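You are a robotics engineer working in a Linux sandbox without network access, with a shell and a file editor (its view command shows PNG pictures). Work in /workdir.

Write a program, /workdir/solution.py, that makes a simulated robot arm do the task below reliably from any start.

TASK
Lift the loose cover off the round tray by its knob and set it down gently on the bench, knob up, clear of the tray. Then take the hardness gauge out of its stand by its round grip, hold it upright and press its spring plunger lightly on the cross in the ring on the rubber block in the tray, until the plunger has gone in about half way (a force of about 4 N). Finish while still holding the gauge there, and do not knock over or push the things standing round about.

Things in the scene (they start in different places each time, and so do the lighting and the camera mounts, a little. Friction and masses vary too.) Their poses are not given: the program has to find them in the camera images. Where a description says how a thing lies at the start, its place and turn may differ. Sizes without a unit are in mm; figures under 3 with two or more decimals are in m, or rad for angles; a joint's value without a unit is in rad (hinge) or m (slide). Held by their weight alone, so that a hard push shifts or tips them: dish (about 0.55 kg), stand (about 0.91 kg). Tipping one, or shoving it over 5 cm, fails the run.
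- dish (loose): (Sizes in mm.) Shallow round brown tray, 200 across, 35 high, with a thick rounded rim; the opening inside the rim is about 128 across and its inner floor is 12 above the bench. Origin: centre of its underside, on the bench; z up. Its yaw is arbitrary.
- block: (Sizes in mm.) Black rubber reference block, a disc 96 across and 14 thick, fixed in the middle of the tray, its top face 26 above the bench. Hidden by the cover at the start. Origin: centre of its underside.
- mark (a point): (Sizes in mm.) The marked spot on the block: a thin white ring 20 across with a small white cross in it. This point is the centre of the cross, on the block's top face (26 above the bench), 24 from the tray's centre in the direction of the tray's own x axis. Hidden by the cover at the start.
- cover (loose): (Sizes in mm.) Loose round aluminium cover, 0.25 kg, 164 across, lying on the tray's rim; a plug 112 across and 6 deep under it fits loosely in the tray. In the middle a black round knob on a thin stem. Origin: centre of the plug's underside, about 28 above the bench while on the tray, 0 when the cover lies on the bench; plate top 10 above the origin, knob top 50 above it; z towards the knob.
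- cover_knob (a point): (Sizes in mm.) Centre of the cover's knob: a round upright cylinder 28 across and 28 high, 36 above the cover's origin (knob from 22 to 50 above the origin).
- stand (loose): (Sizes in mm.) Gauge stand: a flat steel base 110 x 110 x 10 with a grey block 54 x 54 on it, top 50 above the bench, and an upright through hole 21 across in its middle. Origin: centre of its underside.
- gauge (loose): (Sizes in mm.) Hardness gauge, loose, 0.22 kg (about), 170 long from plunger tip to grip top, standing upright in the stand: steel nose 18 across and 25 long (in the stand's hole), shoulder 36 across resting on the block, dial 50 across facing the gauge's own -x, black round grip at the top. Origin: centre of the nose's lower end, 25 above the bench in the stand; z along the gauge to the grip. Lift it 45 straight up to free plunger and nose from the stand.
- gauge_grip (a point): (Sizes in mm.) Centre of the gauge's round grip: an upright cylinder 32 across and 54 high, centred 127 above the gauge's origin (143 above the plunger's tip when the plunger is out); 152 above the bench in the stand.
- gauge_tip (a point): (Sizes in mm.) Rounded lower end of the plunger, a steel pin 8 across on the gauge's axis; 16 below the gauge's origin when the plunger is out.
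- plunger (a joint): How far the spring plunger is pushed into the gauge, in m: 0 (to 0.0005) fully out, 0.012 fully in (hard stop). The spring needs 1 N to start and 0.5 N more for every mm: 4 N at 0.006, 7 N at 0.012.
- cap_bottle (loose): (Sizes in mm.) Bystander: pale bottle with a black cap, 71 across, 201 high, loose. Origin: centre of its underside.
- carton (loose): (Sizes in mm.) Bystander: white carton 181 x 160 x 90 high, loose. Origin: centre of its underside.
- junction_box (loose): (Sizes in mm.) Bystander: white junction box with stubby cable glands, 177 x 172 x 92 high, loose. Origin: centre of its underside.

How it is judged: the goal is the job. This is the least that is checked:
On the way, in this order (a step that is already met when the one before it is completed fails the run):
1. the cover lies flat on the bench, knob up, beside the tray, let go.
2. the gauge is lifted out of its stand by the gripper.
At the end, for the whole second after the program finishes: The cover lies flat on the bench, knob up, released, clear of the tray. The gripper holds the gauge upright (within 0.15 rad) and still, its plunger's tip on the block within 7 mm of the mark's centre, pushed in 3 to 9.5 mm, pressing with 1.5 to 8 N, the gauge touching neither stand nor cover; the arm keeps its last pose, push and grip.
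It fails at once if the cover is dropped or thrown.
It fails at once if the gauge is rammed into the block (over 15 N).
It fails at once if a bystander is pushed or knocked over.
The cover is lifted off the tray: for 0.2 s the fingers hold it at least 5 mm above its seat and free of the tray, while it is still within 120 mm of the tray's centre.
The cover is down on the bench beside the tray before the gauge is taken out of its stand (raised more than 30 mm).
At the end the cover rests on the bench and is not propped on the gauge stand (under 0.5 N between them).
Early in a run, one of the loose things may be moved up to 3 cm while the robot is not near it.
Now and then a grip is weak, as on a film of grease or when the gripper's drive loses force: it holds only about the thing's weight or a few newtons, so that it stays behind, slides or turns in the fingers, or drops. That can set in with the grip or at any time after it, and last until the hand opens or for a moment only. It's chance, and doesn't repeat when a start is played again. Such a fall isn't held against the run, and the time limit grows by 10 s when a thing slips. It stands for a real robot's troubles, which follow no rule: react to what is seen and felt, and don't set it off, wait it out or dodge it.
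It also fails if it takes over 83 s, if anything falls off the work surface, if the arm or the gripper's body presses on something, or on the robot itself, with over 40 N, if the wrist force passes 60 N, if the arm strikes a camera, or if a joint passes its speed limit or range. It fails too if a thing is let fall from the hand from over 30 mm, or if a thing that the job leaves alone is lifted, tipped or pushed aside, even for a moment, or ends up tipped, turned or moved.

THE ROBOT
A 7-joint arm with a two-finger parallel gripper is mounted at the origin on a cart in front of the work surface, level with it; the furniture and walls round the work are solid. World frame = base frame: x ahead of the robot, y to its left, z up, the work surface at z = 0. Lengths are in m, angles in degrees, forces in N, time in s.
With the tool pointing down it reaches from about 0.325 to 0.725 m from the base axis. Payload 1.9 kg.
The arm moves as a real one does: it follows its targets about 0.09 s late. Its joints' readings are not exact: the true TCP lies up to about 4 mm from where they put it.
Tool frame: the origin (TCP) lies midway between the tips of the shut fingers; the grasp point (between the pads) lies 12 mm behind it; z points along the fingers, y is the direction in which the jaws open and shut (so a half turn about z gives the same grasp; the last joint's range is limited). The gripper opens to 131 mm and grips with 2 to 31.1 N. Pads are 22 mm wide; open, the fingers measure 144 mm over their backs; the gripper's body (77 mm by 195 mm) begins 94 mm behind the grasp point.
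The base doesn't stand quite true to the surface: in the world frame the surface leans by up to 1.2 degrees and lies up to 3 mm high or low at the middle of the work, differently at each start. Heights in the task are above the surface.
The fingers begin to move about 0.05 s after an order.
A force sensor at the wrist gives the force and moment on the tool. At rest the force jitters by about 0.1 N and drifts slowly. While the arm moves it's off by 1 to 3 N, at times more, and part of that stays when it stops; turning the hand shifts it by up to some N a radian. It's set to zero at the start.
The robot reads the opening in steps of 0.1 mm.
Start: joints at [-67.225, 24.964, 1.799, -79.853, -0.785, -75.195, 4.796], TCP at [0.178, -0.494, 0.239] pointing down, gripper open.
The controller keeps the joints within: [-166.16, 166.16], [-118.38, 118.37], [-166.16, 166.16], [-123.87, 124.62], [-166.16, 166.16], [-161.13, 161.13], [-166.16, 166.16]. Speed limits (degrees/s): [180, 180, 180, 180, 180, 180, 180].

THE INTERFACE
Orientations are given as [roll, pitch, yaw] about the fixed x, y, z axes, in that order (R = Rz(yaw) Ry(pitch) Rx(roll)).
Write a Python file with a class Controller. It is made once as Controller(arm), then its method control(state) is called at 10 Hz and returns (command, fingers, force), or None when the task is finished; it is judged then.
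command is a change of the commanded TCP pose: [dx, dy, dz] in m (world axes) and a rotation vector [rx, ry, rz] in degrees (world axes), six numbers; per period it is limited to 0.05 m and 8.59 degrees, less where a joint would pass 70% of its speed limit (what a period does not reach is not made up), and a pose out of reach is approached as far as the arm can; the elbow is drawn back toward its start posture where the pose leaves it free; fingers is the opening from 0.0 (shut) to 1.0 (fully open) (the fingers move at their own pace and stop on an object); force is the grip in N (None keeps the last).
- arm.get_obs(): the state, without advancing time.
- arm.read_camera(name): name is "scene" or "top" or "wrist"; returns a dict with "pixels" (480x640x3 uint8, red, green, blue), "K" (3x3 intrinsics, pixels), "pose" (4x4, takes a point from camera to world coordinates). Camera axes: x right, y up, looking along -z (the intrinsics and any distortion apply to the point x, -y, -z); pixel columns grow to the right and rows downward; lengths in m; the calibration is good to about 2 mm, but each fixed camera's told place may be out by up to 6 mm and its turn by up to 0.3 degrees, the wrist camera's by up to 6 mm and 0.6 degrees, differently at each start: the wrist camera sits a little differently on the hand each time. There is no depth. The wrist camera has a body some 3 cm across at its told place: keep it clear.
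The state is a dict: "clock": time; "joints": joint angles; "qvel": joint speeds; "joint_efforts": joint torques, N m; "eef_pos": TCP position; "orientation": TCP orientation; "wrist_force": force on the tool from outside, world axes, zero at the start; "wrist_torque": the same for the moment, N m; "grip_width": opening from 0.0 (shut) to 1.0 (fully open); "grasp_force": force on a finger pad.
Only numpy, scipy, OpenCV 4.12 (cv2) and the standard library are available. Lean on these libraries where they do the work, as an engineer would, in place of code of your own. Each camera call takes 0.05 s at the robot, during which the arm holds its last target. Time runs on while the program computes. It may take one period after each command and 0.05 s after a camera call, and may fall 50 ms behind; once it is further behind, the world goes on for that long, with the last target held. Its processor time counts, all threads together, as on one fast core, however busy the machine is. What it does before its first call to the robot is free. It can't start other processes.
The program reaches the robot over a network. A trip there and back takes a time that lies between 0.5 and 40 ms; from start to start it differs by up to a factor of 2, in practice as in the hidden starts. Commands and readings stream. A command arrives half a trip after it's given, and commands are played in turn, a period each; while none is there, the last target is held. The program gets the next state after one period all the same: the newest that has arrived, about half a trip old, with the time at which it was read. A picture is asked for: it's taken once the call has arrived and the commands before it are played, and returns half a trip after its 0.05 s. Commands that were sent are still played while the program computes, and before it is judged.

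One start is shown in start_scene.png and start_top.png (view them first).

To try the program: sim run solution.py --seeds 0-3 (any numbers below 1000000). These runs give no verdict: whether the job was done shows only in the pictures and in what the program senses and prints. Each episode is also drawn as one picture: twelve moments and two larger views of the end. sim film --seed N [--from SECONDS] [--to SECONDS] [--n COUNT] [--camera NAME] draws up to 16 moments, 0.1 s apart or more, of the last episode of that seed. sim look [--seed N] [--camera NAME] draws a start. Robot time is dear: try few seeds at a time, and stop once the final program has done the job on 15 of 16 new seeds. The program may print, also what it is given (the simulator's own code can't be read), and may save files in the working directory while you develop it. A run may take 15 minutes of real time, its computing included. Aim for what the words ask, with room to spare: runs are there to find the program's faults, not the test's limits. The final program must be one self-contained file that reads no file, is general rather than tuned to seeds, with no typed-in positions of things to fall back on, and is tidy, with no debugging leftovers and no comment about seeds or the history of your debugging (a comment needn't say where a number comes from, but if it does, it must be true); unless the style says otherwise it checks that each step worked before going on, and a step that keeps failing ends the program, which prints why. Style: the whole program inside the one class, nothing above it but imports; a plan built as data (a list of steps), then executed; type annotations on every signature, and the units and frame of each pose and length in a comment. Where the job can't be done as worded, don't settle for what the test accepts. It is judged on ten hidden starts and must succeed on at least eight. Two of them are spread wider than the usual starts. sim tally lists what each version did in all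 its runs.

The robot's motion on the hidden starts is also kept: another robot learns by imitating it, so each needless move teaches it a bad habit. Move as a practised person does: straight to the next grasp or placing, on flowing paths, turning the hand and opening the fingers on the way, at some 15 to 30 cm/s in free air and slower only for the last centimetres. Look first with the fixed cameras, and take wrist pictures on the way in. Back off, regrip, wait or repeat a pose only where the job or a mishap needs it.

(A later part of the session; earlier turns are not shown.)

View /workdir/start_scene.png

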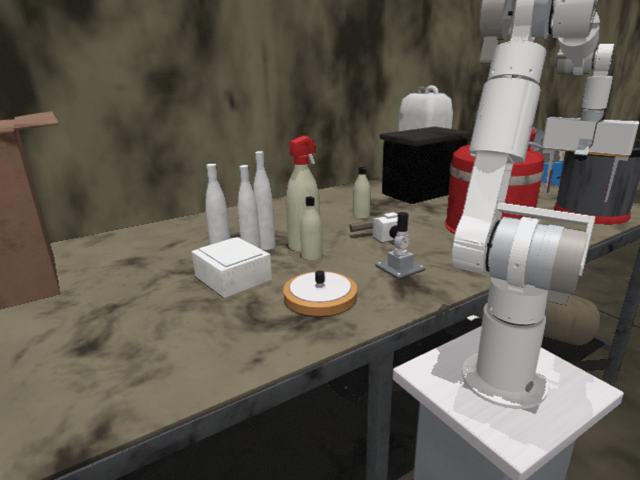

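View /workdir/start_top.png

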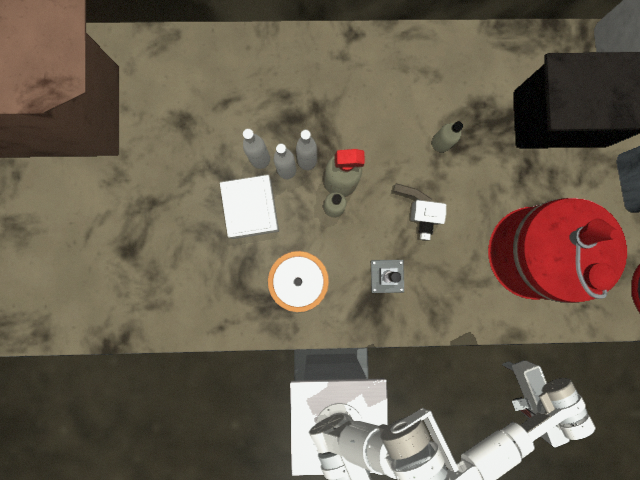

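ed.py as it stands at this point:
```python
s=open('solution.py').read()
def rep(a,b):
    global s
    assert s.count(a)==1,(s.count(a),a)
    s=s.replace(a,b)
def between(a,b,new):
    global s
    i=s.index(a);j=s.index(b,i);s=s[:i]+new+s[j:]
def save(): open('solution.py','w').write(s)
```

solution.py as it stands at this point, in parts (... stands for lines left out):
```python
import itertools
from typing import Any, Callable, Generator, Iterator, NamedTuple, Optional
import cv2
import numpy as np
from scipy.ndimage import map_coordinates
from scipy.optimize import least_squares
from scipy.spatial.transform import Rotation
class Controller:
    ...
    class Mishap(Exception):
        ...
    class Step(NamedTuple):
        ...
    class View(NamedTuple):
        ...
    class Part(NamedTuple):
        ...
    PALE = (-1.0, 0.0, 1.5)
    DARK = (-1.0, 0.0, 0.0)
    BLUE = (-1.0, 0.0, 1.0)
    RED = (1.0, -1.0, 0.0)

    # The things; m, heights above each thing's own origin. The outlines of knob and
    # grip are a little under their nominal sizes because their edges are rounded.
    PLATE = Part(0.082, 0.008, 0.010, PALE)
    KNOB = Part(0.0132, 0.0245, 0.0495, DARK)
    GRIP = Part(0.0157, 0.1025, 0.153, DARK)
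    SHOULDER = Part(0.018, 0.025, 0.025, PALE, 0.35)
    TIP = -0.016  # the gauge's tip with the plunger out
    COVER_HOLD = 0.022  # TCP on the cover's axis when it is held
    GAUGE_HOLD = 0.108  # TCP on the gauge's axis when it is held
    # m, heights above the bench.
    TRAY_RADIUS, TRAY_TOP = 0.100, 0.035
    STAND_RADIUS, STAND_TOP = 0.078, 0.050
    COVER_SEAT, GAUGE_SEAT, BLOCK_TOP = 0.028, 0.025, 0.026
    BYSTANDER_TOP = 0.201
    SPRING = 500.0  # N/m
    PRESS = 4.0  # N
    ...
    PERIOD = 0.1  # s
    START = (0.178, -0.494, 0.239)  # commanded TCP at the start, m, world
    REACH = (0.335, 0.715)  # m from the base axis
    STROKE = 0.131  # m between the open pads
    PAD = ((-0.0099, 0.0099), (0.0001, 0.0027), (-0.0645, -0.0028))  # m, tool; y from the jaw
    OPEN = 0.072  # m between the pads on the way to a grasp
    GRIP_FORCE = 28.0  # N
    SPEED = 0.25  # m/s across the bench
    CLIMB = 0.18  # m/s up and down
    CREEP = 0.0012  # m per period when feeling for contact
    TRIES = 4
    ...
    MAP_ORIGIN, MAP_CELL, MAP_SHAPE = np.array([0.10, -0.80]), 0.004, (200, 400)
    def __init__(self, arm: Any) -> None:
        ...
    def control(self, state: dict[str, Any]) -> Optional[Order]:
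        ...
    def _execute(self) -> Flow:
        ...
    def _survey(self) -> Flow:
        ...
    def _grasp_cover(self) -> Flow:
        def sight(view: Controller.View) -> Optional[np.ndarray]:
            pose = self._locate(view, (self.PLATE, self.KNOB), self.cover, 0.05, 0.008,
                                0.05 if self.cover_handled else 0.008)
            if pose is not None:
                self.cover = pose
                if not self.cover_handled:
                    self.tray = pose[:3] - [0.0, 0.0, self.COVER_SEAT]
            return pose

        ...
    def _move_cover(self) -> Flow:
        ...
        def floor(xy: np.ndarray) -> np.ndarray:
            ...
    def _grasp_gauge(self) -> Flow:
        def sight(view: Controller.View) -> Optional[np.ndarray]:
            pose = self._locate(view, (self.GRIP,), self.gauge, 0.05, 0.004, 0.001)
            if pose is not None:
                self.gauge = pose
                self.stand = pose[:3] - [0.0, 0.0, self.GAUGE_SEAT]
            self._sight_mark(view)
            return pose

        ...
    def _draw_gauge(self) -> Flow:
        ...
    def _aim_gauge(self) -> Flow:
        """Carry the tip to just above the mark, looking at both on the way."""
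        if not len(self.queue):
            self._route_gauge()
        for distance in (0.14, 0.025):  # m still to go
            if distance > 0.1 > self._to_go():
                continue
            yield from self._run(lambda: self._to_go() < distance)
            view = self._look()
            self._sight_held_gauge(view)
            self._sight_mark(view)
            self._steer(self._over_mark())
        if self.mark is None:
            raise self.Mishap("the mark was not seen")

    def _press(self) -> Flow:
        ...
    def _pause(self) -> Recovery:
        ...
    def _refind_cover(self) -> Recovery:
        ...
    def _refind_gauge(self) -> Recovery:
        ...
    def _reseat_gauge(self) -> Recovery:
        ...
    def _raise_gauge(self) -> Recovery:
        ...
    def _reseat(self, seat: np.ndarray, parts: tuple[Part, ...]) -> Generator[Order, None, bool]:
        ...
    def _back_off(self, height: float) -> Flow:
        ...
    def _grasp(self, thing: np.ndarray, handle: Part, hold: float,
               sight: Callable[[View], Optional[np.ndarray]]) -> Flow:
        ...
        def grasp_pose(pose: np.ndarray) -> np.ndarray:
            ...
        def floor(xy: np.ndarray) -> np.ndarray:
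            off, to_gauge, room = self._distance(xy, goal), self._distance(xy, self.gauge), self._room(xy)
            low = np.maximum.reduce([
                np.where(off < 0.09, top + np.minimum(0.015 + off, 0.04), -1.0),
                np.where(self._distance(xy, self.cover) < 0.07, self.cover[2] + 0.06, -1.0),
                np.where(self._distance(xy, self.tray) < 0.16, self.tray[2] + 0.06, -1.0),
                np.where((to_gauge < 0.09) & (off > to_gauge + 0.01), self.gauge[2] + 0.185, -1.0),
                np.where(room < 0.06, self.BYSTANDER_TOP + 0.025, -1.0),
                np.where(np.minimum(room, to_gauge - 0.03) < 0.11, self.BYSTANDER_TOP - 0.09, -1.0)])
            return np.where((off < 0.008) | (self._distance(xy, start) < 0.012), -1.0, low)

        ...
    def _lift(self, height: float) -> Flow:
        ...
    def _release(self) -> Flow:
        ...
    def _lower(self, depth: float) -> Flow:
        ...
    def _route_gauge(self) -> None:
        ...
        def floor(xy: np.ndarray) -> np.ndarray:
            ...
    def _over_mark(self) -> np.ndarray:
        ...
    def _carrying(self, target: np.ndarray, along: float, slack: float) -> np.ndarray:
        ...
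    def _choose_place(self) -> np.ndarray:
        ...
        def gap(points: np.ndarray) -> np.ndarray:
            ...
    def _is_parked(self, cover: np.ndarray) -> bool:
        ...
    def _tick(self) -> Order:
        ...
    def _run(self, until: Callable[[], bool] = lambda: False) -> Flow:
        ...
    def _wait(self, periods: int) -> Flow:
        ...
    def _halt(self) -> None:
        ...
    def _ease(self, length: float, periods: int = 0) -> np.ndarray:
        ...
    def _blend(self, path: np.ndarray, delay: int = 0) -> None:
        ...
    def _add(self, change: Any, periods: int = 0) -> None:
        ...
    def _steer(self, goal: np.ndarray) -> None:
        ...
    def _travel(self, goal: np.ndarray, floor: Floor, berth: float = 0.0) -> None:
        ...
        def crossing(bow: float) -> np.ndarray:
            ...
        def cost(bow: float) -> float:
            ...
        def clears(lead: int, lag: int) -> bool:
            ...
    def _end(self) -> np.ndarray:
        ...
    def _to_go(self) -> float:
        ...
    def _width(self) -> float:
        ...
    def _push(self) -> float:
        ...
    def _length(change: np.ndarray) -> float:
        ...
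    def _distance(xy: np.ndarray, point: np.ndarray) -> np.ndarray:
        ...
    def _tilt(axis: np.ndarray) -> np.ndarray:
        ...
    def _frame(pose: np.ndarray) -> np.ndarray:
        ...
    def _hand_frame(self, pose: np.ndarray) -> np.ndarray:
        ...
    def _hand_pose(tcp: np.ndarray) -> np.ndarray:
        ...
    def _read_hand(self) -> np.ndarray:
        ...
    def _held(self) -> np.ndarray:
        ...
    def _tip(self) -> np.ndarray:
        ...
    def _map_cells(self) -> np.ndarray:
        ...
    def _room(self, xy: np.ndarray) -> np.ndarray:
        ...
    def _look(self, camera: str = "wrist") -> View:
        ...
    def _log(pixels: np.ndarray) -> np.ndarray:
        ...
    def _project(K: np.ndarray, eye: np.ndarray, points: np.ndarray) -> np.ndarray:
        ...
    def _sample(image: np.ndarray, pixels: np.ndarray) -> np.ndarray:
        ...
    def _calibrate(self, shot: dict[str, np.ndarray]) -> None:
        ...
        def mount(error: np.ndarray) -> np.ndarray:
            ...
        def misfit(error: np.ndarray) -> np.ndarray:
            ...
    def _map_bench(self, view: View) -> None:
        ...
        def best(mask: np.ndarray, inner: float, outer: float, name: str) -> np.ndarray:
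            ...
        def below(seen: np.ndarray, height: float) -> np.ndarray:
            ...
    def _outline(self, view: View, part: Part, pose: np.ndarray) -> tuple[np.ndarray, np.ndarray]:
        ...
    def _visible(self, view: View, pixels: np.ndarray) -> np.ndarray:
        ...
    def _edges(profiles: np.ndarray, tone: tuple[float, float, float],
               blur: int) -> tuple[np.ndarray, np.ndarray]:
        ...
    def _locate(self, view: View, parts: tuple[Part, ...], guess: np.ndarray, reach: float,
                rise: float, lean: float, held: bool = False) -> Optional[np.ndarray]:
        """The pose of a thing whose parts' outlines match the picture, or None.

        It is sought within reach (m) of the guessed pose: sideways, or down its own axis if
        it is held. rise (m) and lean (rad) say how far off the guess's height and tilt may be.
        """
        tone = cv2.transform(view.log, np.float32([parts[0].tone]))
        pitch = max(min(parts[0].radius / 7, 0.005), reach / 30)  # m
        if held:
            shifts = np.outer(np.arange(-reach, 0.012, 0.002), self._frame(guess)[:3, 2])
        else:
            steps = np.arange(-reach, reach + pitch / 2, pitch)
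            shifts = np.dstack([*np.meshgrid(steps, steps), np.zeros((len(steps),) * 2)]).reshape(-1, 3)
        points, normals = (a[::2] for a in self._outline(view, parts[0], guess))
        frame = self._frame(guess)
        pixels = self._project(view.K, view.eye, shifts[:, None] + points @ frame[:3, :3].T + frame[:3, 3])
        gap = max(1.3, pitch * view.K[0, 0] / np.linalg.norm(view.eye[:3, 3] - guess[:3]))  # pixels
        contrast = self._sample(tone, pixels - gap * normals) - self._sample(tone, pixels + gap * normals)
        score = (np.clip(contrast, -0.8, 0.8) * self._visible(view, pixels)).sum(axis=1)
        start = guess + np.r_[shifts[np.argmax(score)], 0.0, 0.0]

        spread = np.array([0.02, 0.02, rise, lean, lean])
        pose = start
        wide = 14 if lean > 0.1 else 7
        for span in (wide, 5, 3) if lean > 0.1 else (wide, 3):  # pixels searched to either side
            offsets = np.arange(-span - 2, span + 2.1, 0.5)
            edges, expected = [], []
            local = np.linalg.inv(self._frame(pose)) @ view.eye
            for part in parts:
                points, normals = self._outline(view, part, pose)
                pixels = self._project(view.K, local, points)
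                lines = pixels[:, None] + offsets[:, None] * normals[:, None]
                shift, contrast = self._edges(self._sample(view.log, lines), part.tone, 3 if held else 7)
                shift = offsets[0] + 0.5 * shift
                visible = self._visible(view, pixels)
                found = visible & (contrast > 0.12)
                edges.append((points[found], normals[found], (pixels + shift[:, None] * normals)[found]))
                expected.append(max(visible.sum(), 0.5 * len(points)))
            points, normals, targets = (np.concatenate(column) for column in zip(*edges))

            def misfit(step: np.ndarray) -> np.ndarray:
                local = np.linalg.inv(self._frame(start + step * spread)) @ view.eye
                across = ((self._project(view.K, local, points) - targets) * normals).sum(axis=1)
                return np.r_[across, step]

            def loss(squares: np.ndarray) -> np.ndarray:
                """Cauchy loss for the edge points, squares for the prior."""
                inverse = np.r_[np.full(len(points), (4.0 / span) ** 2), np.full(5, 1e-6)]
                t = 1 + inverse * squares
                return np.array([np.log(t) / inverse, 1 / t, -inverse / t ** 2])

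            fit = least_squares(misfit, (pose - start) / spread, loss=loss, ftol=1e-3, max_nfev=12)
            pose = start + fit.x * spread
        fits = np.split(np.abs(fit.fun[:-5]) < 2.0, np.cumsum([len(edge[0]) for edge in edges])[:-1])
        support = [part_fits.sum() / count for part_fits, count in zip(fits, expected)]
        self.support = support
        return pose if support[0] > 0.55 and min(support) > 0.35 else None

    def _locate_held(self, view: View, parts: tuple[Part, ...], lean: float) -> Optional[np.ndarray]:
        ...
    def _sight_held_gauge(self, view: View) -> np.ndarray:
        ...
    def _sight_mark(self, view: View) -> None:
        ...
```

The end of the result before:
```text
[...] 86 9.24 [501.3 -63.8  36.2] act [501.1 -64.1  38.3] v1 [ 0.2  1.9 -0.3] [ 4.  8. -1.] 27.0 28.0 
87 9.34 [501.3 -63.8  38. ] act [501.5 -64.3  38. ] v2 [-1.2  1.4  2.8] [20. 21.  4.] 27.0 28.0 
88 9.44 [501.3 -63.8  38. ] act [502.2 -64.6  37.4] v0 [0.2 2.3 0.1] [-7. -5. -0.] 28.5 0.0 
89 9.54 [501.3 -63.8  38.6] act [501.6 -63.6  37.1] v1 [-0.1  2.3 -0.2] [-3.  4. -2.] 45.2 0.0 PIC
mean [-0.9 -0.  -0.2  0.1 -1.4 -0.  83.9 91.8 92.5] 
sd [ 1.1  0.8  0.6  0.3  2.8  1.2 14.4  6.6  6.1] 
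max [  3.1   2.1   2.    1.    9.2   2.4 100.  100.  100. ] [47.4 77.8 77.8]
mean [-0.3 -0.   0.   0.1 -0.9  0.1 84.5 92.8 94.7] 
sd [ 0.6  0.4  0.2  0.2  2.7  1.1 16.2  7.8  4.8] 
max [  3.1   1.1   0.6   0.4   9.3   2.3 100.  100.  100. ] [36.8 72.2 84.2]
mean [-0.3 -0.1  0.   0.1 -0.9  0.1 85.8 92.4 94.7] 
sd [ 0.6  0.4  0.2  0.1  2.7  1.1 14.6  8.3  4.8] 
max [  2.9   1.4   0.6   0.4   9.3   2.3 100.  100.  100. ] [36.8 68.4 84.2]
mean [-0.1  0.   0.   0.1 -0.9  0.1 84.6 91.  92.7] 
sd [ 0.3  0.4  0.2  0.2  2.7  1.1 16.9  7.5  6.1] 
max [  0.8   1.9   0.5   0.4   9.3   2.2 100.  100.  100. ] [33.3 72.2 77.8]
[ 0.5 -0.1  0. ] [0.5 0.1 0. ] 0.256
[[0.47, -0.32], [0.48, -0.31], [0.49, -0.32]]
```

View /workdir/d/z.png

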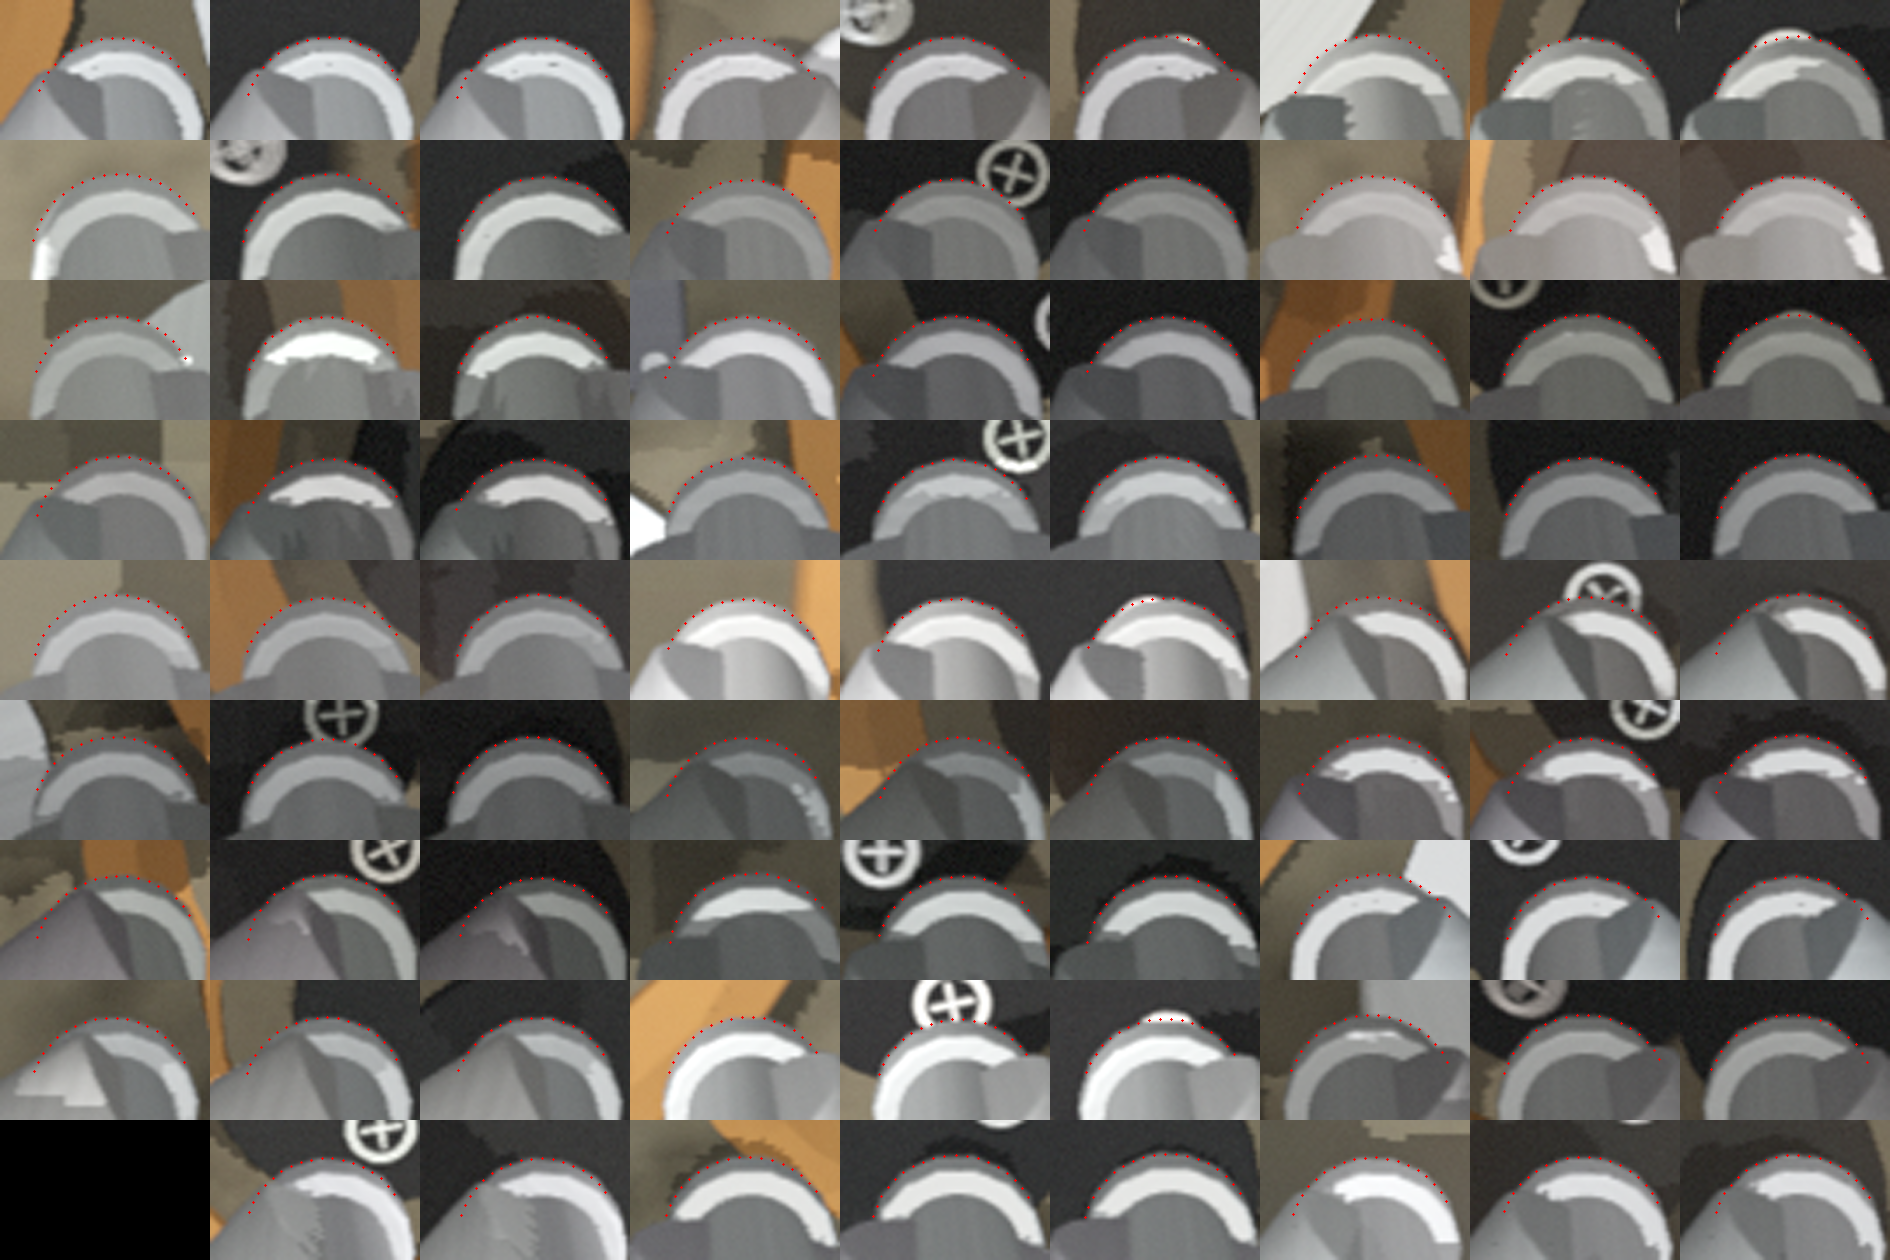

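```bash
cd /workdir; python3 - <<'E'
from ed import *
rep("0.025, 0.025, PALE, 0.35)","0.025, 0.025, STEEL, 0.35)")
rep("    DARK = (","    STEEL = (-1.0, 0.0, 1.25)\n    DARK = (")
save()
E
cat > off8.py <<'E'
import pickle,cv2,numpy as np,glob,sys
from solution import Controller as C
np.set_printoptions(precision=1,suppress=True,linewidth=220)
class Arm:
    def read_camera(s,n): return s.d[n]
a=Arm();B=C.Part(.0477,-.014,0,C.DARK);E=[]
for f in sorted(glob.glob('d/r*.pkl')):
    L,P=pickle.load(open(f,'rb'))
    a.d={p['name']:p for p in P[:2]}; c=C(a); c.state=P[0]['st']; list(c._survey())
    def V(k):
        a.d={'wrist':P[k]}; c.state=P[k]['st']; return c._look()
    c.tray=c._locate(V(3),(c.PLATE,c.KNOB),c.cover,.05,.008,.008)[:3]-[0,0,.028]
    g=np.r_[c.tray+[0,0,.026],0,0]
    for k in(-2,-3,-4,-5):
        c._sight_mark(V(k))
        if c.mark is not None: break
    if c.mark is None: continue
    b0=c._locate(V(k),(B,),g,.02,.0002,.001)
    v=V(-1); c.in_hand=P[-1]['in_hand'].copy(); c._sight_held_gauge(v); b1=c._locate(v,(B,),g,.02,.0002,.001)
    if b0 is None or b1 is None: print(f,'no block');continue
    Rt=v.hand[:3,:3].T; tip=(v.hand@c.in_hand@[0,0,-.016,1])[:3]
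    e=np.r_[(Rt@(tip-c.mark))[:2],(Rt@(tip-c.mark-b1[:3]+b0[:3]))[:2],np.linalg.norm(c.mark-b0[:3])]*1e3;E.append(e);print(f,k,e)
E=np.array(E);print(E.mean(0),E.std(0))
E
python3 off8.py
```

```text
d/r357_240.pkl -2 [ 0.6  0.3  0.5 -0.4 24.1]
d/r402_158.pkl -2 [ 0.8 -0.6  0.9 -2.8 24.6]
d/r404_-158.pkl -2 [ 1.1  0.3  2.   0.8 23.6]
d/r414_194.pkl -2 [ 2.8  0.5  3.1 -1.  22.7]
d/r420_-112.pkl -3 [-0.4 -0.5  0.5  0.3 25.2]
d/r428_-251.pkl no block
d/r431_144.pkl -2 [ 1.3  0.1  1.2 -0.8 23.5]
d/r436_-137.pkl -2 [ 1.1 -0.2  1.5  0.2 24.6]
d/r445_259.pkl -2 [ 0.   0.   0.2 -1.2 24.2]
d/r447_-135.pkl -2 [ 1.4  0.4  2.   0.7 23.5]
d/r466_-208.pkl -3 [ 0.4 -0.2  1.7  0.6 24.6]
d/r478_-294.pkl -2 [ 0.6  0.   1.5 -0.  23.7]
d/r483_-140.pkl -2 [ 0.9 -0.8  1.2 -0.8 24.4]
d/r491_-112.pkl -2 [ 0.2 -0.4  1.3  2.1 23.7]
d/r491_-249.pkl -3 [-0.8 -0.8  0.9  0.8 24.5]
d/r495_-212.pkl -3 [-1.  -0.5  0.5 -0.2 25.2]
d/r496_-69.pkl -2 [ 1.  -0.   1.4  0.1 24.2]
d/r497_-56.pkl -2 [-0.6 -1.  -0.6 -0.9 23.9]
d/r503_-245.pkl -3 [-0.9 -0.8  0.3 -0.9 25.1]
d/r503_101.pkl -2 [ 2.1  0.4  2.2 -0.9 24.5]
d/r504_286.pkl -2 [ 1.3 -1.   1.7 -1.4 24. ]
d/r505_-243.pkl -2 [ 0.6  0.7  1.5  0.7 23.7]
d/r532_186.pkl -3 [ 0.   0.3 -0.5 -1.4 24.2]
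d/r542_256.pkl -3 [ 0.6 -0.5  0.3 -4.3 24.5]
d/r544_-281.pkl -3 [ 1.   0.   2.4  0.8 24.2]
d/r567_-225.pkl -2 [-0.6  0.  -0.2 -0.1 24.2]
d/r587_-118.pkl -2 [ 0.4  0.4  0.8  0.5 24.3]
[ 0.5 -0.2  1.1 -0.4 24.2] [0.9 0.5 0.9 1.3 0.6]
```

```bash
cd /workdir; python3 - <<'E'
from ed import *
rep("for distance in (0.14, 0.025):","for distance in (0.15, 0.045):")
rep("self.cover, 0.05, 0.008,","self.cover, 0.06, 0.008,")
rep("self.gauge, 0.05, 0.004","self.gauge, 0.06, 0.004")
rep("(to_gauge < 0.09) &","(to_gauge < 0.11) &")
rep("        self.support = support\n","")
save()
E
cat -n solution.py | sed -n '1,470p'; awk 'length>110{print FILENAME": "FNR": "length}' solution.py
```

```text
     1	import itertools
     2	from typing import Any, Callable, Generator, Iterator, NamedTuple, Optional
     3	
     4	import cv2
     5	import numpy as np
     6	from scipy.ndimage import map_coordinates
     7	from scipy.optimize import least_squares
     8	from scipy.spatial.transform import Rotation
     9	
    10	
    11	class Controller:
    12	    """Takes the cover off the tray, then presses the hardness gauge on the mark.
    13	
    14	    Lengths are in m, angles in rad, forces in N, all in the world frame unless a
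    15	    comment says otherwise.
    16	    A thing's pose is [x, y, z, tilt x, tilt y]: its origin, and the rotation vector
    17	    that takes the world's z axis to its own.
    18	    A hand pose is [x, y, z, tilt x, tilt y, yaw]: the TCP, and that same tilt applied
    19	    to a hand that points down at the given yaw.
    20	    """
    21	
    22	    Order = tuple[np.ndarray, float, float]  # pose change (m, degrees), opening 0..1, grip N
    23	    Flow = Iterator[Order]
    24	    Recovery = Generator[Order, None, str]
    25	    Floor = Callable[[np.ndarray], np.ndarray]  # world xy (n, 2) -> lowest allowed TCP z (n)
    26	
    27	    class Mishap(Exception):
    28	        """A step did not work."""
    29	
    30	    class Step(NamedTuple):
    31	        name: str
    32	        act: Callable[[], Iterator]
    33	        recover: Callable[[], Generator]  # run after a mishap; returns the step to go on with
    34	
    35	    class View(NamedTuple):
    36	        log: np.ndarray  # logarithm of the red, green and blue values
    37	        K: np.ndarray  # intrinsics, pixels
    38	        eye: np.ndarray  # camera -> world, 4x4, m; camera looks along +z, y down
    39	        hand: np.ndarray  # tool -> world when the picture was taken, 4x4, m
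    40	        hidden: np.ndarray  # 1 where the fingers cover the picture
    41	
    42	    class Part(NamedTuple):
    43	        """A cylinder on a thing's z axis, whose outline shows in pictures."""
    44	        radius: float  # m
    45	        low: float  # m above the thing's origin
    46	        high: float  # m above the thing's origin
    47	        tone: tuple[float, float, float]  # log-colour weights; higher inside than outside
    48	        facing: float = -1.0  # only the arc with at least this cosine toward the camera
    49	
    50	    # Log-colour weights.
    51	    PALE = (-1.0, 0.0, 1.5)
    52	    STEEL = (-1.0, 0.0, 1.25)
    53	    DARK = (-1.0, 0.0, 0.0)
    54	    BLUE = (-1.0, 0.0, 1.0)
    55	    RED = (1.0, -1.0, 0.0)
    56	
    57	    # The things; m, heights above each thing's own origin. The outlines of knob and
    58	    # grip are a little under their nominal sizes because their edges are rounded.
    59	    PLATE = Part(0.082, 0.008, 0.010, PALE)
    60	    KNOB = Part(0.0132, 0.0245, 0.0495, DARK)
    61	    GRIP = Part(0.0157, 0.1025, 0.153, DARK)
    62	    SHOULDER = Part(0.018, 0.025, 0.025, STEEL, 0.35)
    63	    TIP = -0.016  # the gauge's tip with the plunger out
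    64	    COVER_HOLD = 0.022  # TCP on the cover's axis when it is held
    65	    GAUGE_HOLD = 0.108  # TCP on the gauge's axis when it is held
    66	    # m, heights above the bench.
    67	    TRAY_RADIUS, TRAY_TOP = 0.100, 0.035
    68	    STAND_RADIUS, STAND_TOP = 0.078, 0.050
    69	    COVER_SEAT, GAUGE_SEAT, BLOCK_TOP = 0.028, 0.025, 0.026
    70	    BYSTANDER_TOP = 0.201
    71	    SPRING = 500.0  # N/m
    72	    PRESS = 4.0  # N
    73	
    74	    # The robot.
    75	    PERIOD = 0.1  # s
    76	    START = (0.178, -0.494, 0.239)  # commanded TCP at the start, m, world
    77	    REACH = (0.335, 0.715)  # m from the base axis
    78	    STROKE = 0.131  # m between the open pads
    79	    PAD = ((-0.0099, 0.0099), (0.0001, 0.0027), (-0.0645, -0.0028))  # m, tool; y from the jaw
    80	    OPEN = 0.072  # m between the pads on the way to a grasp
    81	    GRIP_FORCE = 28.0  # N
    82	    SPEED = 0.25  # m/s across the bench
    83	    CLIMB = 0.18  # m/s up and down
    84	    CREEP = 0.0012  # m per period when feeling for contact
    85	    TRIES = 4
    86	
    87	    # The map of the bench: world x and y of its first cell (m), cell size (m), shape.
    88	    MAP_ORIGIN, MAP_CELL, MAP_SHAPE = np.array([0.10, -0.80]), 0.004, (200, 400)
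    89	
    90	    def __init__(self, arm: Any) -> None:
    91	        self.arm = arm
    92	        self.state: dict[str, Any] = {}
    93	        self.pose = np.zeros(6)  # commanded hand pose
    94	        self.queue = np.zeros((0, 6))  # changes of the hand pose, one row per coming period
    95	        self.resting = 0  # periods since the hand was last told to move
    96	        self.opening = self.STROKE  # m, commanded
    97	        self.holding: Optional[Controller.Part] = None
    98	        self.mount = np.eye(4)  # wrist camera -> tool, as told, m
    99	        self.true_mount = np.eye(4)  # the same, calibrated
   100	        self.clearance = np.zeros(self.MAP_SHAPE)  # m from each map cell to a bystander
   101	        self.bench_edge = 0.0  # m, world x
   102	        self.tray = np.zeros(3)  # centre of its underside, m, world
   103	        self.stand = np.zeros(3)  # centre of its underside, m, world
   104	        self.cover = np.zeros(5)  # pose
   105	        self.gauge = np.zeros(5)  # pose
   106	        self.mark: Optional[np.ndarray] = None  # m, world
   107	        self.in_hand = np.eye(4)  # held thing -> tool, m
   108	        self.cover_handled = False  # from then on the cover does not show where the tray is
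   109	        self.loads: list[float] = []  # N, upward force read while the gauge is carried
   110	        self.plan = [
   111	            self.Step("survey", self._survey, self._pause),
   112	            self.Step("grasp cover", self._grasp_cover, self._refind_cover),
   113	            self.Step("move cover", self._move_cover, self._refind_cover),
   114	            self.Step("grasp gauge", self._grasp_gauge, self._refind_gauge),
   115	            self.Step("draw gauge", self._draw_gauge, self._reseat_gauge),
   116	            self.Step("aim gauge", self._aim_gauge, self._raise_gauge),
   117	            self.Step("press", self._press, self._raise_gauge),
   118	        ]
   119	        self.flow = self._execute()
   120	
   121	    def control(self, state: dict[str, Any]) -> Optional[Order]:
   122	        self.state = state
   123	        return next(self.flow, None)
   124	
   125	    def _execute(self) -> Flow:
   126	        """Run the plan; after a mishap, recover and go on where the recovery says."""
   127	        names = [step.name for step in self.plan]
   128	        failures = dict.fromkeys(names, 0)
   129	        self.pose = np.r_[self.START, 0.0, 0.0, np.radians(self.state["orientation"][2])]
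   130	        index = 0
   131	        while index < len(self.plan):
   132	            step = self.plan[index]
   133	            try:
   134	                yield from step.act()
   135	                index += 1
   136	            except self.Mishap as mishap:
   137	                print(f"{self.state['clock']:.1f} s, {step.name}: {mishap}")
   138	                failures[step.name] += 1
   139	                self._halt()
   140	                try:
   141	                    if failures[step.name] >= self.TRIES:
   142	                        raise self.Mishap("it keeps failing")
   143	                    index = names.index((yield from step.recover()))
   144	                except self.Mishap as reason:
   145	                    print(f"giving up at '{step.name}': {reason}")
   146	                    return
   147	        print("done: the gauge is pressed on the mark")
   148	
   149	    # ---------------------------------------------------------------- steps
   150	
   151	    def _survey(self) -> Flow:
   152	        """Find the tray, the stand and the free bench; calibrate the wrist camera."""
   153	        self._calibrate(self.arm.read_camera("wrist"))
   154	        self._map_bench(self._look("top"))
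   155	        self.cover = np.r_[self.tray[:2], self.COVER_SEAT, 0.0, 0.0]
   156	        self.gauge = np.r_[self.stand[:2], self.GAUGE_SEAT, 0.0, 0.0]
   157	        yield from ()
   158	
   159	    def _grasp_cover(self) -> Flow:
   160	        def sight(view: Controller.View) -> Optional[np.ndarray]:
   161	            pose = self._locate(view, (self.PLATE, self.KNOB), self.cover, 0.06, 0.008,
   162	                                0.05 if self.cover_handled else 0.008)
   163	            if pose is not None:
   164	                self.cover = pose
   165	                if not self.cover_handled:
   166	                    self.tray = pose[:3] - [0.0, 0.0, self.COVER_SEAT]
   167	            return pose
   168	
   169	        yield from self._grasp(self.cover, self.KNOB, self.COVER_HOLD, sight)
   170	
   171	    def _move_cover(self) -> Flow:
   172	        """Carry the cover to a free place, lower it until the bench bears it, let go."""
   173	        place = self._choose_place()
   174	        level = self.tray[2]  # m, world z of the bench
   175	        lifted = self.pose[2] + 0.015  # m, world z of the TCP
   176	        over_rim = max(level + self.TRAY_TOP + self.COVER_HOLD + 0.028, lifted)
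   177	        start = self.pose[:2].copy()
   178	
   179	        def floor(xy: np.ndarray) -> np.ndarray:
   180	            away = np.linalg.norm(xy - start, axis=1)
   181	            near_tray = self._distance(xy, self.tray) < self.TRAY_RADIUS + self.PLATE.radius + 0.01
   182	            return np.select([away < 0.002, away < 0.015, near_tray], [-1.0, lifted, over_rim], -1.0)
   183	
   184	        goal = self._hand_pose(np.r_[place, level + self.COVER_HOLD + 0.008])
   185	        self._travel(goal, floor)
   186	        self.cover_handled = True
   187	        yield from self._lift(0.02)
   188	        yield from self._run(lambda: self.pose[2] >= lifted and self._to_go() < 0.035)
   189	        view = self._look()
   190	        if self._locate_held(view, (self.PLATE, self.KNOB), 0.15) is None:
   191	            raise self.Mishap("the cover is not seen in the hand")
   192	        self._sight_mark(view)
   193	        self._steer(self._carrying(np.r_[place, level + 0.008], 0.0, 0.06))
   194	        yield from self._lower(0.03)
   195	        yield from self._release()
   196	        flat = self._locate(self._look(), (self.PLATE, self.KNOB),
   197	                            np.r_[self._held()[:3, 3], 0.0, 0.0], 0.02, 0.008, 0.05)
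   198	        if flat is None or not self._is_parked(flat):
   199	            raise self.Mishap("the cover does not lie flat beside the tray")
   200	        self.cover = flat
   201	
   202	    def _grasp_gauge(self) -> Flow:
   203	        def sight(view: Controller.View) -> Optional[np.ndarray]:
   204	            pose = self._locate(view, (self.GRIP,), self.gauge, 0.06, 0.004, 0.001)
   205	            if pose is not None:
   206	                self.gauge = pose
   207	                self.stand = pose[:3] - [0.0, 0.0, self.GAUGE_SEAT]
   208	            self._sight_mark(view)
   209	            return pose
   210	
   211	        yield from self._grasp(self.gauge, self.GRIP, self.GAUGE_HOLD, sight)
   212	
   213	    def _draw_gauge(self) -> Flow:
   214	        """Start the carry with a straight lift, and see that the gauge comes along."""
   215	        before = self.in_hand[2, 3]  # m, tool
   216	        self.loads = []
   217	        self._route_gauge()
   218	        yield from self._lift(0.03)
   219	        if (self._locate_held(self._look(), (self.GRIP,), 0.002) is None
   220	                or self.in_hand[2, 3] > before + 0.007):
   221	            raise self.Mishap("the gauge slips in the fingers")
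   222	
   223	    def _aim_gauge(self) -> Flow:
   224	        """Carry the tip to just above the mark, looking at both on the way."""
   225	        if not len(self.queue):
   226	            self._route_gauge()
   227	        for distance in (0.15, 0.045):  # m still to go
   228	            if distance > 0.1 > self._to_go():
   229	                continue
   230	            yield from self._run(lambda: self._to_go() < distance)
   231	            view = self._look()
   232	            self._sight_held_gauge(view)
   233	            self._sight_mark(view)
   234	            self._steer(self._over_mark())
   235	        if self.mark is None:
   236	            raise self.Mishap("the mark was not seen")
   237	
   238	    def _press(self) -> Flow:
   239	        """Feel for the block, push until the spring gives the force, and check by eye."""
   240	        carried = float(np.median(self.loads))  # N
   241	        yield from self._run(lambda: self._push() > carried + 3.5)
   242	        if len(self.queue):
   243	            raise self.Mishap("the gauge touched down too early")
   244	        free: list[float] = []  # N, readings with the tip still in the air
   245	        targets: list[float] = []  # m, world z of the TCP at which the force would be right
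   246	        settled = 0
   247	        for _ in range(40):
   248	            if not targets and self._push() < min(np.median(free or [carried]), carried) + 1.0:
   249	                free.append(self._push())
   250	            force = self._push() - np.median(free + [carried])
   251	            if force > 1.5:
   252	                targets.append(self.state["eef_pos"][2] - (self.PRESS - force) / self.SPRING)
   253	            else:
   254	                targets.clear()
   255	            to_go = np.mean(targets[-5:]) - self.pose[2] if targets else -1.0
   256	            settled = settled + 1 if abs(force - self.PRESS) < 0.6 else 0
   257	            if settled >= 3 and abs(to_go) < 0.001:
   258	                break
   259	            if abs(to_go) > 0.0007:
   260	                self._add([0, 0, np.clip(to_go, -1.5 * self.CREEP, self.CREEP), 0, 0, 0], 1)
   261	            if self._tip()[2] < self.mark[2] - 0.025:
   262	                raise self.Mishap("the force does not build up")
   263	            yield self._tick()
   264	        else:
   265	            raise self.Mishap("the force does not settle")
   266	        lean = np.hypot(*self._sight_held_gauge(self._look())[3:])
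   267	        miss = self._tip() - self.mark
   268	        print(f"pressing with {force:.1f} N; as seen, the tip is {1000 * np.hypot(*miss[:2]):.1f} mm "
   269	              f"from the cross and {-1000 * miss[2]:.1f} mm in, and the gauge leans {lean:.3f} rad")
   270	        if np.hypot(*miss[:2]) > 0.004 or lean > 0.1:
   271	            raise self.Mishap("the gauge has shifted in the fingers")
   272	
   273	    # ----------------------------------------------------------- recoveries
   274	
   275	    def _pause(self) -> Recovery:
   276	        yield from self._wait(3)
   277	        return "survey"
   278	
   279	    def _refind_cover(self) -> Recovery:
   280	        """Put the cover down if it is still held, open the hand and see how it lies."""
   281	        if self.holding and self._distance(self.pose[:2], self.cover) < 0.008:
   282	            if (yield from self._reseat(self.cover, (self.PLATE, self.KNOB))):
   283	                return "grasp cover"
   284	        if self.holding:
   285	            self.holding = None
   286	            yield from self._lower(0.10)
   287	        yield from self._back_off(self.tray[2] + 0.14)
   288	        guess = np.r_[self.pose[:2], self.tray[2] + 0.018, 0.0, 0.0]
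   289	        pose = self._locate(self._look(), (self.PLATE, self.KNOB), guess, 0.15, 0.02, 0.2)
   290	        if pose is None:
   291	            raise self.Mishap("the cover is not to be seen")
   292	        self.cover = pose
   293	        return "grasp gauge" if self.cover_handled and self._is_parked(pose) else "grasp cover"
   294	
   295	    def _refind_gauge(self) -> Recovery:
   296	        """Open the hand and see that the gauge stands in its stand."""
   297	        yield from self._back_off(self.gauge[2] + self.GRIP.high + 0.03)
   298	        pose = self._locate(self._look(), (self.GRIP,), self.gauge, 0.07, 0.004, 0.001)
   299	        if pose is None:
   300	            raise self.Mishap("the gauge is neither in the hand nor in its stand")
   301	        self.gauge = pose
   302	        return "grasp gauge"
   303	
   304	    def _reseat_gauge(self) -> Recovery:
   305	        """Let the gauge down into its stand again and open the hand for a fresh grip."""
   306	        if self.holding and (yield from self._reseat(self.gauge, (self.GRIP,))):
   307	            return "grasp gauge"
   308	        return (yield from self._raise_gauge())
   309	
   310	    def _raise_gauge(self) -> Recovery:
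   311	        """Lift the tip clear, to aim afresh."""
   312	        if not self.holding:
   313	            return (yield from self._refind_gauge())
   314	        self._add([0, 0, 0.03, 0, 0, 0])
   315	        yield from self._run()
   316	        yield from self._wait(1)
   317	        view = self._look()
   318	        self._sight_held_gauge(view)
   319	        self._sight_mark(view)
   320	        return "aim gauge"
   321	
   322	    def _reseat(self, seat: np.ndarray, parts: tuple[Part, ...]) -> Generator[Order, None, bool]:
   323	        """Lower the held thing to the pose it was taken from and let go; False if it won't go."""
   324	        handle, self.holding = self.holding, None
   325	        yield from self._wait(2)
   326	        self._locate_held(self._look(), parts, 0.002)
   327	        height = self._held()[2, 3] - seat[2]  # m above its seat
   328	        if height > 0.003 and self._width() > handle.radius:
   329	            self._add([0, 0, 0.002 - height, 0, 0, 0])
   330	            yield from self._lower(0.012)
   331	            self._locate_held(self._look(), parts, 0.002)
   332	            if self._held()[2, 3] > seat[2] + 0.008:
   333	                self.holding = handle
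   334	                return False
   335	        yield from self._release()
   336	        return True
   337	
   338	    def _back_off(self, height: float) -> Flow:
   339	        """Open the hand, rise to this world z (m) and come to rest for a picture."""
   340	        yield from self._release()
   341	        self._add([0, 0, max(0.0, height - self.pose[2]), -self.pose[3], -self.pose[4], 0])
   342	        yield from self._run()
   343	        yield from self._wait(2)
   344	
   345	    # ------------------------------------------------------------- handling
   346	
   347	    def _grasp(self, thing: np.ndarray, handle: Part, hold: float,
   348	               sight: Callable[[View], Optional[np.ndarray]]) -> Flow:
   349	        """Go to a thing's handle, correcting from wrist pictures on the way, and shut on it.
   350	
   351	        hold: m from the thing's origin along its axis to the TCP.
   352	        """
   353	        def grasp_pose(pose: np.ndarray) -> np.ndarray:
   354	            goal = self._hand_pose((self._frame(pose) @ [0.0, 0.0, hold, 1.0])[:3])
   355	            goal[3:5] = pose[3:] if np.hypot(*pose[3:]) > 0.06 else 0.0
   356	            return goal
   357	
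   358	        goal = grasp_pose(thing)
   359	        top = thing[2] + handle.high  # m, world z
   360	        start = self.pose.copy()
   361	
   362	        def floor(xy: np.ndarray) -> np.ndarray:
   363	            off, to_gauge, room = self._distance(xy, goal), self._distance(xy, self.gauge), self._room(xy)
   364	            low = np.maximum.reduce([
   365	                np.where(off < 0.09, top + np.minimum(0.015 + off, 0.04), -1.0),
   366	                np.where(self._distance(xy, self.cover) < 0.07, self.cover[2] + 0.06, -1.0),
   367	                np.where(self._distance(xy, self.tray) < 0.16, self.tray[2] + 0.06, -1.0),
   368	                np.where((to_gauge < 0.11) & (off > to_gauge + 0.01), self.gauge[2] + 0.185, -1.0),
   369	                np.where(room < 0.06, self.BYSTANDER_TOP + 0.025, -1.0),
   370	                np.where(np.minimum(room, to_gauge - 0.03) < 0.11, self.BYSTANDER_TOP - 0.09, -1.0)])
   371	            return np.where((off < 0.008) | (self._distance(xy, start) < 0.012), -1.0, low)
   372	
   373	        self.opening = self.OPEN
   374	        self._travel(goal, floor)
   375	        pose = None
   376	        for distance in (0.13, 0.04):  # m still to go; a second look only if the first shows nothing
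   377	            if pose is None and self._to_go() > distance + 0.01:
   378	                yield from self._run(lambda: self._to_go() < distance)
   379	                pose = sight(self._look())
   380	                if pose is not None:
   381	                    self._steer(grasp_pose(pose))
   382	        yield from self._run(lambda: self._to_go() < 0.003 and self.pose[2] < top + 0.05
   383	                             or self.pose[2] < top + 0.005 and self._to_go() < 0.01)
   384	        pose = sight(self._look())
   385	        if pose is None:
   386	            raise self.Mishap("the wrist camera does not find it")
   387	        self._steer(grasp_pose(pose))
   388	        unloaded = self._push()
   389	        for _ in range(40):
   390	            if len(self.queue) <= 1:
   391	                self.opening = 0.0
   392	            elif self._push() > unloaded + 8.0:
   393	                raise self.Mishap("the fingers have run into something")
   394	            yield self._tick()
   395	            if self.state["grasp_force"] > 0.8 * self.GRIP_FORCE or self.resting > 6:
   396	                break
   397	        if abs(self._width() - 2 * handle.radius) > 0.004:
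   398	            raise self.Mishap(f"the fingers stopped at {1000 * self._width():.0f} mm")
   399	        self.holding = handle
   400	        self.in_hand = np.linalg.inv(self._hand_frame(self.pose)) @ self._frame(pose)
   401	        self.in_hand[1, 3] = 0.0
   402	
   403	    def _lift(self, height: float) -> Flow:
   404	        """Play the first `height` (m) of a queued lift, feeling that the grip stays firm."""
   405	        until = self.pose[2] + height
   406	        while len(self.queue) and self.pose[2] < until:
   407	            yield self._tick()
   408	            if self.state["grasp_force"] < 0.8 * self.GRIP_FORCE:
   409	                raise self.Mishap("the grip has gone weak")
   410	
   411	    def _release(self) -> Flow:
   412	        self.holding = None
   413	        self.opening = self.OPEN
   414	        for _ in range(10):
   415	            if self._width() > 0.04:
   416	                break
   417	            yield self._tick()
   418	
   419	    def _lower(self, depth: float) -> Flow:
   420	        """Finish the queued move, then creep down at most depth (m) until the load is borne."""
   421	        recent = [self._push()]
   422	        lowest = self._end()[2] - depth
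   423	        while self._push() - np.median(recent[-6:]) < (4.0 if len(self.queue) > 1 else 3.0):
   424	            recent.append(self._push())
   425	            if self.pose[2] < lowest:
   426	                raise self.Mishap("nothing was felt below")
   427	            if len(self.queue) <= 1:
   428	                self.queue = np.vstack([self.queue, np.zeros((1, 6))])[:1]
   429	                self.queue[0, 2] = -self.CREEP
   430	            yield self._tick()
   431	        self.queue = np.zeros((0, 6))
   432	        self._add([0, 0, self.state["eef_pos"][2] - self.pose[2], 0, 0, 0], 1)
   433	
   434	    def _route_gauge(self) -> None:
   435	        """Queue the gauge's way from where it is to above the mark."""
   436	        goal = self._over_mark()
   437	        hang = self.pose[2] - self._tip()[2]  # m from the TCP down to the tip
   438	        start = self.pose.copy()
   439	
   440	        def floor(xy: np.ndarray) -> np.ndarray:
   441	            away, off = self._distance(xy, start), self._distance(xy, goal)
   442	            tip = np.select(
   443	                [(away < 0.001) | (off < 0.004), off < 0.04, away < 0.008],
   444	                [-1.0, self.tray[2] + self.BLOCK_TOP + 0.025, self.stand[2] + self.STAND_TOP + 0.006],
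   445	                self.stand[2] + self.STAND_TOP + 0.025)
   446	            return tip + hang
   447	
   448	        self._travel(goal, floor, 0.075)
   449	
   450	    def _over_mark(self) -> np.ndarray:
   451	        """The hand pose that holds the gauge upright with its tip just above the mark."""
   452	        target = self.tray + [0.0, 0.0, self.BLOCK_TOP] if self.mark is None else self.mark
   453	        return self._carrying(target + [0.0, 0.0, 0.007], self.TIP, 0.07)
   454	
   455	    def _carrying(self, target: np.ndarray, along: float, slack: float) -> np.ndarray:
   456	        """The hand pose that brings a point of the held thing to target (m, world).
   457	
   458	        The point lies `along` (m) up its axis. A lean of over slack (rad) is taken out.
   459	        """
   460	        goal = self._hand_pose(target)
   461	        lean = self._tilt((self._hand_frame(goal) @ self.in_hand)[:3, 2])
   462	        if np.hypot(*lean) > slack:
   463	            goal[3:5] = -lean
   464	        point = self._hand_frame(goal) @ self.in_hand @ [0.0, 0.0, along, 1.0]
   465	        goal[:3] += target - point[:3]
   466	        return goal
   467	
   468	    def _choose_place(self) -> np.ndarray:
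   469	        """World xy (m) for the cover: roomy, and little out of the hand's way."""
   470	        xy = self._map_cells()[::2, ::2].reshape(-1, 2)
solution.py: 745: 113
solution.py: 761: 114
```

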